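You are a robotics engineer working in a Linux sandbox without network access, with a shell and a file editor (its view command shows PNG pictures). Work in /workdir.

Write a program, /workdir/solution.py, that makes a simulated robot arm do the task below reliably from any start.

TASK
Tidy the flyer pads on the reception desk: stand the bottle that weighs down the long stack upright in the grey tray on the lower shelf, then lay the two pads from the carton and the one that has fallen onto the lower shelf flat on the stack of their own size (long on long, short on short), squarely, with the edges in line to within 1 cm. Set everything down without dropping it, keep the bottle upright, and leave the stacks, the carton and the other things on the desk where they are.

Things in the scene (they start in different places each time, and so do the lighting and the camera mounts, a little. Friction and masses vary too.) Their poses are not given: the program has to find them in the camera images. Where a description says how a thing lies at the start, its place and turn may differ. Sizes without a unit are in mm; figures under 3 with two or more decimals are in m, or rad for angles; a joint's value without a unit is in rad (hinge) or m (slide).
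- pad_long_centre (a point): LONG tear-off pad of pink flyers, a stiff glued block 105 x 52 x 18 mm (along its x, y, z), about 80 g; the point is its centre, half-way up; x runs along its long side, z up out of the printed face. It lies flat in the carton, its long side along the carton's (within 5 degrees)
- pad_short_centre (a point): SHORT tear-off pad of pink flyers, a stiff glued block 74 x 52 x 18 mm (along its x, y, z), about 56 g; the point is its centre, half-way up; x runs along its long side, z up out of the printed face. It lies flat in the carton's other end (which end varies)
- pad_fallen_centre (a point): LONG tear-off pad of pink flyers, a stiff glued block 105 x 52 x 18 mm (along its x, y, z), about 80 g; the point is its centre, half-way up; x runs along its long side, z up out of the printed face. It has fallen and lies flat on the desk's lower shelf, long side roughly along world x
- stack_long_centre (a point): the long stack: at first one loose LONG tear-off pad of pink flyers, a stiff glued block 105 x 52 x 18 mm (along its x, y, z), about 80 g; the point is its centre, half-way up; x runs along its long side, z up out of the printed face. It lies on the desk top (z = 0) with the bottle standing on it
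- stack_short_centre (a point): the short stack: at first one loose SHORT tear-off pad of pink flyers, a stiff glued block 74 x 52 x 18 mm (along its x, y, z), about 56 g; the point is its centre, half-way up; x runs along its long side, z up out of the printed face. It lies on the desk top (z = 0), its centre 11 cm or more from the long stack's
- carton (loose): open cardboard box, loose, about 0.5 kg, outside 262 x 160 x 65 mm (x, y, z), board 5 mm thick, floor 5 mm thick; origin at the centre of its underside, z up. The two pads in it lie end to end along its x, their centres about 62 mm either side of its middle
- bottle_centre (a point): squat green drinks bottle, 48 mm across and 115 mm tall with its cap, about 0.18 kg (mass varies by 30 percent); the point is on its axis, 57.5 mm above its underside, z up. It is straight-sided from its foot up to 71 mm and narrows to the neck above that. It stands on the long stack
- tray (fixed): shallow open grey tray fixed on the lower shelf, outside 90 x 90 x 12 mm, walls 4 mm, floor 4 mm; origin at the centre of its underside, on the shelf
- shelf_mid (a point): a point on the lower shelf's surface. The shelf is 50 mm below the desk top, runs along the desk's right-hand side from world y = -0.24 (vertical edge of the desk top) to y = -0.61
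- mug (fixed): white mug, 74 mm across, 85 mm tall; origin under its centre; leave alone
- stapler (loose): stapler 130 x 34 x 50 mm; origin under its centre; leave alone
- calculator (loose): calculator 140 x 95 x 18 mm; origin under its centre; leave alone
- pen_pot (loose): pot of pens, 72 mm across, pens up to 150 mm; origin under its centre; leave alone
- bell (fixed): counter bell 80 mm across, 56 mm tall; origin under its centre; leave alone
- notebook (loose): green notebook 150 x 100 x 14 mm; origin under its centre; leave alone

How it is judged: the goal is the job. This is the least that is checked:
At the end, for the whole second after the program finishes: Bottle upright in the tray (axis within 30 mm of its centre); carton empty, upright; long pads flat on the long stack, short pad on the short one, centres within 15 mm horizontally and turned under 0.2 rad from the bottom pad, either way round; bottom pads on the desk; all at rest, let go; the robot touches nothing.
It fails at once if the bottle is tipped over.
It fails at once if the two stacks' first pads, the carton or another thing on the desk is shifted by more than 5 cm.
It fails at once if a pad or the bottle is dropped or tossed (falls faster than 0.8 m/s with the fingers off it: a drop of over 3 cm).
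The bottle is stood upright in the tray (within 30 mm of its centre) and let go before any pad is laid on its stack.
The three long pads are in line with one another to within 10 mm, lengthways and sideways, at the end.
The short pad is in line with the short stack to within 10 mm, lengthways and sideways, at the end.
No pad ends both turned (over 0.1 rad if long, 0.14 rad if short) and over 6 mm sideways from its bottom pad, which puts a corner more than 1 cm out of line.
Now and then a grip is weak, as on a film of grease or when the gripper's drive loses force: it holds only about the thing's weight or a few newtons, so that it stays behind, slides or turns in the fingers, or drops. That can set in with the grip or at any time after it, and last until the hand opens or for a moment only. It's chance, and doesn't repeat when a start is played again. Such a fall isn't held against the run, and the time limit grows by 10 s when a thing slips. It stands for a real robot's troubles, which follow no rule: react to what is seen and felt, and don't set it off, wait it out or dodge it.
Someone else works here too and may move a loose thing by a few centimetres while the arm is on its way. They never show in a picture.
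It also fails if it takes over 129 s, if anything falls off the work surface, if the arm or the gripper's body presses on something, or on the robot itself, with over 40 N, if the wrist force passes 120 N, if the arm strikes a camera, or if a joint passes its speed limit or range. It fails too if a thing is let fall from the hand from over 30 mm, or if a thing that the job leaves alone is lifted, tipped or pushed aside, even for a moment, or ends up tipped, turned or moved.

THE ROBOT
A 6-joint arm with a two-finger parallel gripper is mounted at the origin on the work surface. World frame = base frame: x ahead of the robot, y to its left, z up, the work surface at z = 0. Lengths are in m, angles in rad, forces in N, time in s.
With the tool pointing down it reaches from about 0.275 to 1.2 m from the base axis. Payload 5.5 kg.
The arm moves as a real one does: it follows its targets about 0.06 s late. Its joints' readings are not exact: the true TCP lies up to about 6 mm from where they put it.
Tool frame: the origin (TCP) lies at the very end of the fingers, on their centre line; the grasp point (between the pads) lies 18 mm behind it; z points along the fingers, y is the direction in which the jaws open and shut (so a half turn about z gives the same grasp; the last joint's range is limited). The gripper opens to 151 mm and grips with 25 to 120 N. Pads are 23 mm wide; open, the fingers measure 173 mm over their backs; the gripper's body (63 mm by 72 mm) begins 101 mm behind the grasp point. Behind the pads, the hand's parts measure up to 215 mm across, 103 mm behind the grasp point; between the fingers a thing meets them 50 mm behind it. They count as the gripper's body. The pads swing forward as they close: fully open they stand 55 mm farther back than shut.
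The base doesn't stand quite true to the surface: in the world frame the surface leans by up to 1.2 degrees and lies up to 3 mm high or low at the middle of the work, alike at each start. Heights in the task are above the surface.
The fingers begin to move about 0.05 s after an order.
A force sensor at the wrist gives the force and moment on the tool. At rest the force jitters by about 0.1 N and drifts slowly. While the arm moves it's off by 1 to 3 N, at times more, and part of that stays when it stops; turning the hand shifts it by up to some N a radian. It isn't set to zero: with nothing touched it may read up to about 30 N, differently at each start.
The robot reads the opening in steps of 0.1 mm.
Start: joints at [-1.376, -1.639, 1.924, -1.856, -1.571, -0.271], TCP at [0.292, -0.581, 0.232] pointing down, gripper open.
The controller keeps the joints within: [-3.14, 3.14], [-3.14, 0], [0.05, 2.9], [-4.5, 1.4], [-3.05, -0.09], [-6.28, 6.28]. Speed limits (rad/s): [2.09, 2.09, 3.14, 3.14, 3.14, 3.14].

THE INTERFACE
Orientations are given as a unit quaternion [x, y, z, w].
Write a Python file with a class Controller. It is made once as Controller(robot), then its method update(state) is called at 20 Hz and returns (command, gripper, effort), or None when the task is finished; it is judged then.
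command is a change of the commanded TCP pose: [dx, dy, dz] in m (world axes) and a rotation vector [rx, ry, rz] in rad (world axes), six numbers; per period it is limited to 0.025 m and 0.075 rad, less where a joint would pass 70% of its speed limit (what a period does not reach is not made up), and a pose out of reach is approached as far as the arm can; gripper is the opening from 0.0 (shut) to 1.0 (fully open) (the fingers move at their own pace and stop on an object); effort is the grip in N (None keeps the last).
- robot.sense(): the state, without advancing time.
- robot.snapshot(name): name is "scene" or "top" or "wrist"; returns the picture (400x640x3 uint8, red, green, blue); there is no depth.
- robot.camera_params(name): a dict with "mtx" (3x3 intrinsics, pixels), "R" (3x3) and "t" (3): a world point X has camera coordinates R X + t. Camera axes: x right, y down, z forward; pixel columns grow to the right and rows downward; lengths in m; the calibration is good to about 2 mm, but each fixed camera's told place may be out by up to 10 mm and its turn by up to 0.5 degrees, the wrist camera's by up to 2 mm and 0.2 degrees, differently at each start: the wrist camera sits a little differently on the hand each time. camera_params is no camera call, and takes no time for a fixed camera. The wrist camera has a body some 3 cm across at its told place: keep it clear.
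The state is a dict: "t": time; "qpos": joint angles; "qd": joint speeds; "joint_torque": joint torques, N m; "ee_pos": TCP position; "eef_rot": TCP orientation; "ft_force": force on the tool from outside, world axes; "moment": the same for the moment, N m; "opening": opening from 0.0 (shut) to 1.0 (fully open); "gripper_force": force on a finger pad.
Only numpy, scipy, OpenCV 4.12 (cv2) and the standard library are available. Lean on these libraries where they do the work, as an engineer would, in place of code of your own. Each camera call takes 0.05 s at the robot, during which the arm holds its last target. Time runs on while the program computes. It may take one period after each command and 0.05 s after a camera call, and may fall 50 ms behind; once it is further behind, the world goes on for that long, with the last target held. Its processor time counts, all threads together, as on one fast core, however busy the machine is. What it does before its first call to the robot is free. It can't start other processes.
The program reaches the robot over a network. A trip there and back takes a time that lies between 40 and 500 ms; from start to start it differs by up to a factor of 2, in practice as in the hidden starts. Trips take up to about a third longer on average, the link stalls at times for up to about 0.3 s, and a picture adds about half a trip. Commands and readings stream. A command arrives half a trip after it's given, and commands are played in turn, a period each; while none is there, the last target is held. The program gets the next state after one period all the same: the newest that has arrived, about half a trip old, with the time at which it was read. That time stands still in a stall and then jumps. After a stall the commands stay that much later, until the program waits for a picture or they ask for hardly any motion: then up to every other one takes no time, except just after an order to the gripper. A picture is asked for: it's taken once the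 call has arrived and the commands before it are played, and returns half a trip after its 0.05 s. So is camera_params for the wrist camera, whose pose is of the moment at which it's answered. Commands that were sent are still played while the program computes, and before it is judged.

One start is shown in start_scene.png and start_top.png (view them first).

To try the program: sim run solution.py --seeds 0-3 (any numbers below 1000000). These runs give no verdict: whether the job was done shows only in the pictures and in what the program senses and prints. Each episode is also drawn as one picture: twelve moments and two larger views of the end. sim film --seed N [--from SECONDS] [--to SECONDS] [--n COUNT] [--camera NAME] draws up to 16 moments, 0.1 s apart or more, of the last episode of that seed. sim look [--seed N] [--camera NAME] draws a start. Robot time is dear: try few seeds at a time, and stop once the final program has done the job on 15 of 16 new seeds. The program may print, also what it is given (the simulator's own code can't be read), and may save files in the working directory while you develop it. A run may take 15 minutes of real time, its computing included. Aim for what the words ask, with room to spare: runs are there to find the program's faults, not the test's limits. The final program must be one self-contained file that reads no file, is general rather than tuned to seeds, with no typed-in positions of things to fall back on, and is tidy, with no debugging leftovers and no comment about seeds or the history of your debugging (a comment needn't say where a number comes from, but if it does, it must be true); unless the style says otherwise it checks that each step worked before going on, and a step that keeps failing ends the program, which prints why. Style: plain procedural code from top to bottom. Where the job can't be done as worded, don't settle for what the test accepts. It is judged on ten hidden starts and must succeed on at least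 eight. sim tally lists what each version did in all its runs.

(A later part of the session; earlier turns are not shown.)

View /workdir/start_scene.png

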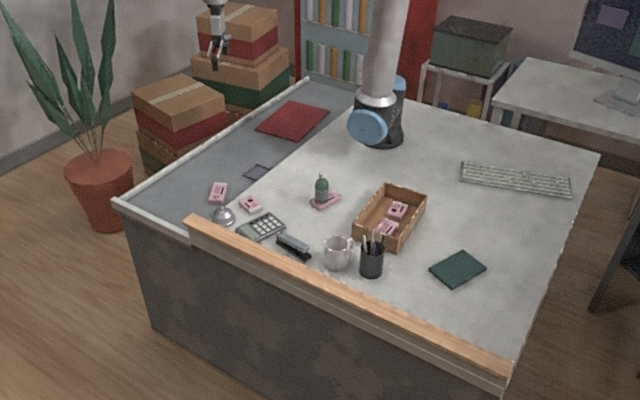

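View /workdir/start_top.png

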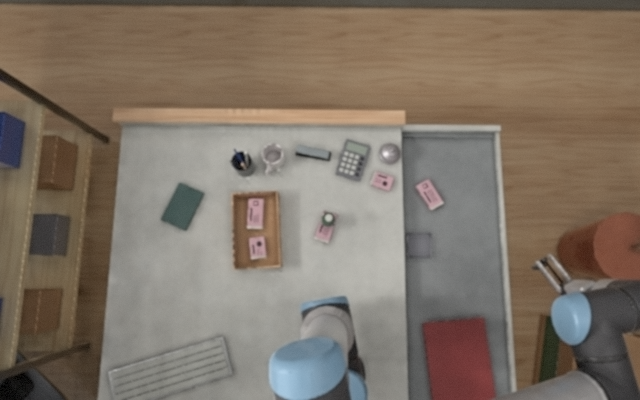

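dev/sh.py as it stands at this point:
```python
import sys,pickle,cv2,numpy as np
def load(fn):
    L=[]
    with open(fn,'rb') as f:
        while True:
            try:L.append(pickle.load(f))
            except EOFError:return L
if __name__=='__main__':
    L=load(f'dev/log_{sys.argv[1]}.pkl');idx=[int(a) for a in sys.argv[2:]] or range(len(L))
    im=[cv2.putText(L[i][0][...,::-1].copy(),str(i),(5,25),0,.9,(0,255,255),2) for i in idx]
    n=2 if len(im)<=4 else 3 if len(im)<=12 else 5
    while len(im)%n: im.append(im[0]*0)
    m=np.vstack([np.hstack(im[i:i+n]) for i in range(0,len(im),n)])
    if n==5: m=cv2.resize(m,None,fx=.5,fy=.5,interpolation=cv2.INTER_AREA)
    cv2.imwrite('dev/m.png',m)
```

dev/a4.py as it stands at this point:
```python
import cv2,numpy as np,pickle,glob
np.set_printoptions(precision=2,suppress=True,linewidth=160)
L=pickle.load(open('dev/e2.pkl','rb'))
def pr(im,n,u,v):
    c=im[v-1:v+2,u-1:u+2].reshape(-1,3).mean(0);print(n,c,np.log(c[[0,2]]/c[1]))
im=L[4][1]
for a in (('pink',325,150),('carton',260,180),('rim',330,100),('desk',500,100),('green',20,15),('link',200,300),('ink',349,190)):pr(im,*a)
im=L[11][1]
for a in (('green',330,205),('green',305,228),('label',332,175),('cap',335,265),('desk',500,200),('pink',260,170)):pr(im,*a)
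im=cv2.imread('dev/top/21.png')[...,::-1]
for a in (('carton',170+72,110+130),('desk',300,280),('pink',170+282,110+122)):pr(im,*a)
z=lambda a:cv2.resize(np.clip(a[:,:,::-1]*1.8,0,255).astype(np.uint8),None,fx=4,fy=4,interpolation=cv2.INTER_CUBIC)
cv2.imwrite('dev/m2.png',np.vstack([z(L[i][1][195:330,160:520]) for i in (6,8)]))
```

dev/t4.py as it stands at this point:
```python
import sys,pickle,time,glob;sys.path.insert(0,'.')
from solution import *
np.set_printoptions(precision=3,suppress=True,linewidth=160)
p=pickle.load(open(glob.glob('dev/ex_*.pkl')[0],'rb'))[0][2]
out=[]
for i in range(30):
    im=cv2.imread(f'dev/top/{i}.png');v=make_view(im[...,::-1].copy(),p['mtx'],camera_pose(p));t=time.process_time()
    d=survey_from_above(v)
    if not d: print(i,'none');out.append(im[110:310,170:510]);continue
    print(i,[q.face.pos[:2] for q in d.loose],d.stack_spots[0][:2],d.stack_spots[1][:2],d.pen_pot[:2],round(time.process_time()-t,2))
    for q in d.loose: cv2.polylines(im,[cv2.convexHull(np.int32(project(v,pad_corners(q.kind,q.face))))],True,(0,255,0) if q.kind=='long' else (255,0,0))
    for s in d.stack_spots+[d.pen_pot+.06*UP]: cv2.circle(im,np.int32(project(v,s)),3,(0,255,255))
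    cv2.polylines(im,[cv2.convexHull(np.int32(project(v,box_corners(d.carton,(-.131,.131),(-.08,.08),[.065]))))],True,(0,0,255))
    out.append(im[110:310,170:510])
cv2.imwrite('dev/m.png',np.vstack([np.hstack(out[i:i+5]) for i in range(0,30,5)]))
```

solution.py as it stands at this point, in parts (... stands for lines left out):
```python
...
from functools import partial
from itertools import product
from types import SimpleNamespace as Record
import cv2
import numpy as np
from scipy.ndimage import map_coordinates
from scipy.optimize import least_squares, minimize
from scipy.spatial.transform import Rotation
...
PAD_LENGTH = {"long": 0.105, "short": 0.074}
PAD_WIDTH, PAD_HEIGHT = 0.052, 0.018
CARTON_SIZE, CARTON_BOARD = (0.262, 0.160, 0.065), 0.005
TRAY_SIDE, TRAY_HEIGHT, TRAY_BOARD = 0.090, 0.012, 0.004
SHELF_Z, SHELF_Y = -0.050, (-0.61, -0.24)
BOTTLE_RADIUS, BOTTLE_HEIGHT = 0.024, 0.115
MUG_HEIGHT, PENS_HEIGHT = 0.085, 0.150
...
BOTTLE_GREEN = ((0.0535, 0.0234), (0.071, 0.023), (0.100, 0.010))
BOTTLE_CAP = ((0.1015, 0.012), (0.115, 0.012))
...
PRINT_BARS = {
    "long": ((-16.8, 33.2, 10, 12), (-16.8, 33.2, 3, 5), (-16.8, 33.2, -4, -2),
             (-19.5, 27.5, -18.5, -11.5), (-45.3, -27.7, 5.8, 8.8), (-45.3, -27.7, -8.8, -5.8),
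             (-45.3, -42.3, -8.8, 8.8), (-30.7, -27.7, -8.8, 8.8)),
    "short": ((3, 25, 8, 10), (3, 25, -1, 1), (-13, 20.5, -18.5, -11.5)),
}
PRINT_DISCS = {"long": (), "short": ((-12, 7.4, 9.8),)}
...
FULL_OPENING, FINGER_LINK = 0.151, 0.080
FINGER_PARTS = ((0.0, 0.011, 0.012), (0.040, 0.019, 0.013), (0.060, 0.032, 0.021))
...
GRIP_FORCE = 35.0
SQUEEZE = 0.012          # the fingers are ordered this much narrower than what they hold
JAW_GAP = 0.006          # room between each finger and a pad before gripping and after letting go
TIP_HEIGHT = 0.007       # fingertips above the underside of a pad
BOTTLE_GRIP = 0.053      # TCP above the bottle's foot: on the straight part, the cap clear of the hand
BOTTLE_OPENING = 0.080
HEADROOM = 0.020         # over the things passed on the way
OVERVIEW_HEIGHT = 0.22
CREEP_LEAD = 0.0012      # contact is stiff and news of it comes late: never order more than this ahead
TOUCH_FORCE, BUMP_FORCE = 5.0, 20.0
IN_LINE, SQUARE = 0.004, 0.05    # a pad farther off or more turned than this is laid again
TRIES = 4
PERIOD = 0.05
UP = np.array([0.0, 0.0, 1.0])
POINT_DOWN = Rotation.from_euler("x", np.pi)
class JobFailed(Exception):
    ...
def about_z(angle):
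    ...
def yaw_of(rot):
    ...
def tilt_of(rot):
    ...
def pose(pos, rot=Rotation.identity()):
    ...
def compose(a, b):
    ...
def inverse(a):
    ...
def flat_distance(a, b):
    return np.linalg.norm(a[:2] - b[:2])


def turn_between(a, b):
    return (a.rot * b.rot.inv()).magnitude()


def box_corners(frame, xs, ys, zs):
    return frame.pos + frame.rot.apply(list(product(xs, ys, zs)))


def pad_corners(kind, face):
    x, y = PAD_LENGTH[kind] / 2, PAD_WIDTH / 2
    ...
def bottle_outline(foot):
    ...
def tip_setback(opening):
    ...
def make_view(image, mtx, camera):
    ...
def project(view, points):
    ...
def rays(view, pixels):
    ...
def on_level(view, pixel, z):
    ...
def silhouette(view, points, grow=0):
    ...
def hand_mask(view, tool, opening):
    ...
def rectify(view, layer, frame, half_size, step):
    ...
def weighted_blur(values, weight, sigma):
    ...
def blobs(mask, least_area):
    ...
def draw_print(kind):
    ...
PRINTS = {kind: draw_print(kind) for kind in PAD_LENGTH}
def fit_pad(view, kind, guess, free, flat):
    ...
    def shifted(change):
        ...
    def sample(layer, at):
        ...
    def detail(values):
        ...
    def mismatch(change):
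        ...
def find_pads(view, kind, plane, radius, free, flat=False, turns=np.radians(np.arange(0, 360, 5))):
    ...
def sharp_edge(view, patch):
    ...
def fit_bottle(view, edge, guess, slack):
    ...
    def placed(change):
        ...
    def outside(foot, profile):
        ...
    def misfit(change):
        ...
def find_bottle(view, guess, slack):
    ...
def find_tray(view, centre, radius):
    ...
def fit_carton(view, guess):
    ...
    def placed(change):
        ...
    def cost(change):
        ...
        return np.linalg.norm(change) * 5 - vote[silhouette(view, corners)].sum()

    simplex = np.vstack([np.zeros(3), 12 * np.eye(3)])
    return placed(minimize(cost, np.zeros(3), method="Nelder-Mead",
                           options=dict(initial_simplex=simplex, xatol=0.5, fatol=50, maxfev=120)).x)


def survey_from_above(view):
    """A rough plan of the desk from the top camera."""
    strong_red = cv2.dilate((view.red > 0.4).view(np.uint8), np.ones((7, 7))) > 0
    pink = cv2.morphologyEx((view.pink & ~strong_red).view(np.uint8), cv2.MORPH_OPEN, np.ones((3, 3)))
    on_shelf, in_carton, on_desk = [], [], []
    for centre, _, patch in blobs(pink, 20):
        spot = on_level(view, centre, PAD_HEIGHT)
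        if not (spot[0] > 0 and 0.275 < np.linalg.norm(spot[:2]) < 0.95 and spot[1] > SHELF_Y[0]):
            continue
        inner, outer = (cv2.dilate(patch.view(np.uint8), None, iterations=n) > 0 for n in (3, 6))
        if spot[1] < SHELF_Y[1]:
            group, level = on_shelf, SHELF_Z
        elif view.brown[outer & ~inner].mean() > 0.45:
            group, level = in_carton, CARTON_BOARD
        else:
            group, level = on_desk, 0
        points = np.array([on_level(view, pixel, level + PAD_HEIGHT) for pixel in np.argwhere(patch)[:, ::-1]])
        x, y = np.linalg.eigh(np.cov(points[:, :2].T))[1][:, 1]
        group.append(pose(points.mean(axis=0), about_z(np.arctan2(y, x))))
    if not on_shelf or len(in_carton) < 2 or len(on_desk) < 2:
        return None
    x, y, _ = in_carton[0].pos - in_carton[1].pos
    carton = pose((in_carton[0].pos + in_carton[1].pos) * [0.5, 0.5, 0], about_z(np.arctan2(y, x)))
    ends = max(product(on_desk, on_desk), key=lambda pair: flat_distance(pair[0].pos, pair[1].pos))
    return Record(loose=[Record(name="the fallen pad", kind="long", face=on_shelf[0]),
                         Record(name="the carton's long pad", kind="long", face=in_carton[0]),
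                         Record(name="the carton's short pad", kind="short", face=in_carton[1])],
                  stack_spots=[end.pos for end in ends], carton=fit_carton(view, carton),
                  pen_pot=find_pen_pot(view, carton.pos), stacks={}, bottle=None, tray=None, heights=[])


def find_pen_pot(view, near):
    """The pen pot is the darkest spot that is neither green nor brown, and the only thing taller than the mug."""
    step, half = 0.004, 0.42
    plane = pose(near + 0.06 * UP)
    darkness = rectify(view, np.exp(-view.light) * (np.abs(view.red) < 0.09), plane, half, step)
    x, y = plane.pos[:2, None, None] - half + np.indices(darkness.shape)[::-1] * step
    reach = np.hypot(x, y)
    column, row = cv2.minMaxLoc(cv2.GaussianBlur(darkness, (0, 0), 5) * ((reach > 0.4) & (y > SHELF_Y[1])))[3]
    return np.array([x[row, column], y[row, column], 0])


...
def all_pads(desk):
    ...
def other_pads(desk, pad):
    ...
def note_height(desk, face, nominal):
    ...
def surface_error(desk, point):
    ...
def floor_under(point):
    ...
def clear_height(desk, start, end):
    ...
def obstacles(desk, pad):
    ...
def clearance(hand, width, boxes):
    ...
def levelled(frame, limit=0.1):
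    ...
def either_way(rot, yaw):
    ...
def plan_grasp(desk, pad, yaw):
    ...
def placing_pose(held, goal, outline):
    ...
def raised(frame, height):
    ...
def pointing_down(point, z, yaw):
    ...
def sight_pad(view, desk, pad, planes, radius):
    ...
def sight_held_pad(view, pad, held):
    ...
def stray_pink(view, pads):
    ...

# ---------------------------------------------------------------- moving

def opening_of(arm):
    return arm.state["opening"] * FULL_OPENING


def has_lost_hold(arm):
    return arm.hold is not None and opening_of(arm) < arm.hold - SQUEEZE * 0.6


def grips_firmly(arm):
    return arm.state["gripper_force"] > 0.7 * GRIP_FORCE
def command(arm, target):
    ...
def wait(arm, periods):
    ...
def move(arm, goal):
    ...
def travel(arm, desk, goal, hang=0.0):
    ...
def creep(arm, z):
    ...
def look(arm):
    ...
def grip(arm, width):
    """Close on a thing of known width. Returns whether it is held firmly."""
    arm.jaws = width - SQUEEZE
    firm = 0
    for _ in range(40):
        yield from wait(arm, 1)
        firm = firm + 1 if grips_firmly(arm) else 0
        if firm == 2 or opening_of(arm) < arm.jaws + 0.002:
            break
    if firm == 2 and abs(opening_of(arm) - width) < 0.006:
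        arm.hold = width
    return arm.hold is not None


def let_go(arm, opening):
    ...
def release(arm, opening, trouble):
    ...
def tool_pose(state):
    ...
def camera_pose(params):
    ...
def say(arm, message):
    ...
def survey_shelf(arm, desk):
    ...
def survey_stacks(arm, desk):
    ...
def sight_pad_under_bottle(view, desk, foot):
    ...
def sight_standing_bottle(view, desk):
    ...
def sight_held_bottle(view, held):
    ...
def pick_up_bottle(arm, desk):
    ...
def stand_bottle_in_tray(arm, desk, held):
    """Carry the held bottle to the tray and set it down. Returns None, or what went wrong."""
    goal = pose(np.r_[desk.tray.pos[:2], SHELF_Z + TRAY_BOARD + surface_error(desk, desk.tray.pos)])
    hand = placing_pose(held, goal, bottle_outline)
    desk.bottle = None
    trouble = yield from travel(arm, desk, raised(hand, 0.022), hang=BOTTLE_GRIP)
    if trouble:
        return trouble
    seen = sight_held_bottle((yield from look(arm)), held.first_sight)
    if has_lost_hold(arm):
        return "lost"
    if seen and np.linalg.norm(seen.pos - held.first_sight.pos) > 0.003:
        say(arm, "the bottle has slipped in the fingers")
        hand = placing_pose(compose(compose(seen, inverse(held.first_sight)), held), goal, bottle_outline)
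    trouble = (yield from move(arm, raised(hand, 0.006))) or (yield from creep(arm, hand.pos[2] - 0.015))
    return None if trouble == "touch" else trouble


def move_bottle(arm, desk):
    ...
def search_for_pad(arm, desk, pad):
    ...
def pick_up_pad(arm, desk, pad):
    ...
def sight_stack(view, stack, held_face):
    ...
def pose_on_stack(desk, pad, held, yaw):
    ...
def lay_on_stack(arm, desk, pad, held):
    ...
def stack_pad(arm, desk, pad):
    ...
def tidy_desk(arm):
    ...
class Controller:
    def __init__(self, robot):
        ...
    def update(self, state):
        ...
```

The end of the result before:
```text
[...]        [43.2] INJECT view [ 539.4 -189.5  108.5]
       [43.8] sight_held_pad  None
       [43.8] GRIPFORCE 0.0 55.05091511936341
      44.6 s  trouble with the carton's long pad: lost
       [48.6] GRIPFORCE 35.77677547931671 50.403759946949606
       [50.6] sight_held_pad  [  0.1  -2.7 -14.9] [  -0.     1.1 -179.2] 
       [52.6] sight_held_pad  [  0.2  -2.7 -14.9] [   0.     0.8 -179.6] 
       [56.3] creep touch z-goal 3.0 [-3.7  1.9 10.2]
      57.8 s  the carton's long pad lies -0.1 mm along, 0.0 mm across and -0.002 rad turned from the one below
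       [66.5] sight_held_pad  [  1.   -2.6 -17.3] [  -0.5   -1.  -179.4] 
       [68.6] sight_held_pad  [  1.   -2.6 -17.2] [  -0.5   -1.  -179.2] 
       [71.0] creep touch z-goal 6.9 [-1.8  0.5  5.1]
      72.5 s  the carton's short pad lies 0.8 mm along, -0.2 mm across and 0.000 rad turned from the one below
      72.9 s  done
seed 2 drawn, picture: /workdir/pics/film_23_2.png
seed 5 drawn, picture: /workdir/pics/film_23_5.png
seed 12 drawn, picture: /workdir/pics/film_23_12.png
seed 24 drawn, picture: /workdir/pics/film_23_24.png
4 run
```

```bash
cd /workdir; rm dev/hook.py; python3 - <<'E'
exec(open('/workdir/dev/ed.py').read())
rep("opening_of(arm) < arm.hold - SQUEEZE * 0.6","has_closed_on_nothing(arm)")
rep("def has_lost_hold(","def has_closed_on_nothing(arm):\n    return opening_of(arm) < arm.jaws + 0.002\n\n\ndef has_lost_hold(")
rep("if firm == 2 or opening_of(arm) < arm.jaws + 0.002:","if firm == 2 or has_closed_on_nothing(arm):")
rep("raised(hand, 0.022), hang=BOTTLE_GRIP","raised(hand, 0.03), hang=BOTTLE_GRIP")
between("def survey_from_above(","def find_pen_pot(",'''def survey_from_above(view):
    """A rough plan of the desk from the top camera, or None if not all the pads show."""
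    strong_red = cv2.dilate((view.red > 0.4).view(np.uint8), np.ones((7, 7))) > 0
    pink = cv2.morphologyEx((view.pink & ~strong_red).view(np.uint8), cv2.MORPH_OPEN, np.ones((3, 3)))
    on_shelf, in_carton, on_desk = [], [], []
    for centre, _, patch in blobs(pink, 25):
        spot = on_level(view, centre, PAD_HEIGHT)
        if not (spot[0] > 0 and 0.275 < np.linalg.norm(spot[:2]) < 0.95 and spot[1] > SHELF_Y[0]):
            continue
        inner, outer = (cv2.dilate(patch.view(np.uint8), None, iterations=n) > 0 for n in (3, 6))
        if spot[1] < SHELF_Y[1]:
            group, level = on_shelf, SHELF_Z
        elif view.brown[outer & ~inner].mean() > 0.4:
            group, level = in_carton, CARTON_BOARD
        else:
            group, level = on_desk, 0
        group.append(np.array([on_level(view, pixel, level + PAD_HEIGHT) for pixel in np.argwhere(patch)[:, ::-1]]))
    if not on_shelf or len(in_carton) < 2 or not on_desk:
        return None
    carton = spread_of(np.vstack(in_carton[:2]))
    carton = fit_carton(view, pose(carton.pos * [1, 1, 0], carton.rot))
    # The two stacks are the two ends of what is pink on the desk top.
    stacks = np.vstack(on_desk)
    along = spread_of(stacks).rot.inv().apply(stacks)[:, 0]
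    ends = [stacks[np.abs(along - end) < PAD_WIDTH].mean(axis=0) for end in (along.min(), along.max())]
    return Record(loose=[Record(name="the fallen pad", kind="long", face=spread_of(on_shelf[0])),
                         Record(name="the carton's long pad", kind="long", face=spread_of(in_carton[0])),
                         Record(name="the carton's short pad", kind="short", face=spread_of(in_carton[1]))],
                  stack_spots=ends, carton=carton, pen_pot=find_pen_pot(view, carton.pos),
                  stacks={}, bottle=None, tray=None, heights=[])


''')
rep("def box_corners(",'''def spread_of(points):
    """A level frame at the middle of some points, with x the way they spread most."""
    x, y = np.linalg.eigh(np.cov(points[:, :2].T))[1][:, 1]
    return pose(points.mean(axis=0), about_z(np.arctan2(y, x)))


def box_corners(''')
save()
E
for s in $(seq 30 89); do f=$(sim look --seed $s --camera top | awk '{print $2}'); mv $f dev/top/$s.png; done
sed -i 's/for i in range(30):/for i in range(0,90):/; s/^    print(i,\[q.*$//; s/^cv2.imwrite.*/cv2.imwrite("dev\/m.png",np.vstack([np.hstack(out[i:i+6]) for i in range(30,90,6)]))/' dev/t4.py; python3 dev/t4.py
python3 - <<'E'
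import sys;sys.path.insert(0,'dev')
from sh import *
im=[]
for n in('31324','53166','5137','27273'):
    L=load(f'dev/log_{n}.pkl');im+=[L[-5][0][...,::-1],L[-3][0][...,::-1],L[-1][0][...,::-1]]
cv2.imwrite('dev/m2.png',np.vstack([np.hstack(im[i:i+3]) for i in range(0,len(im),3)]))
E
```

View /workdir/dev/m.png

View /workdir/dev/m2.png

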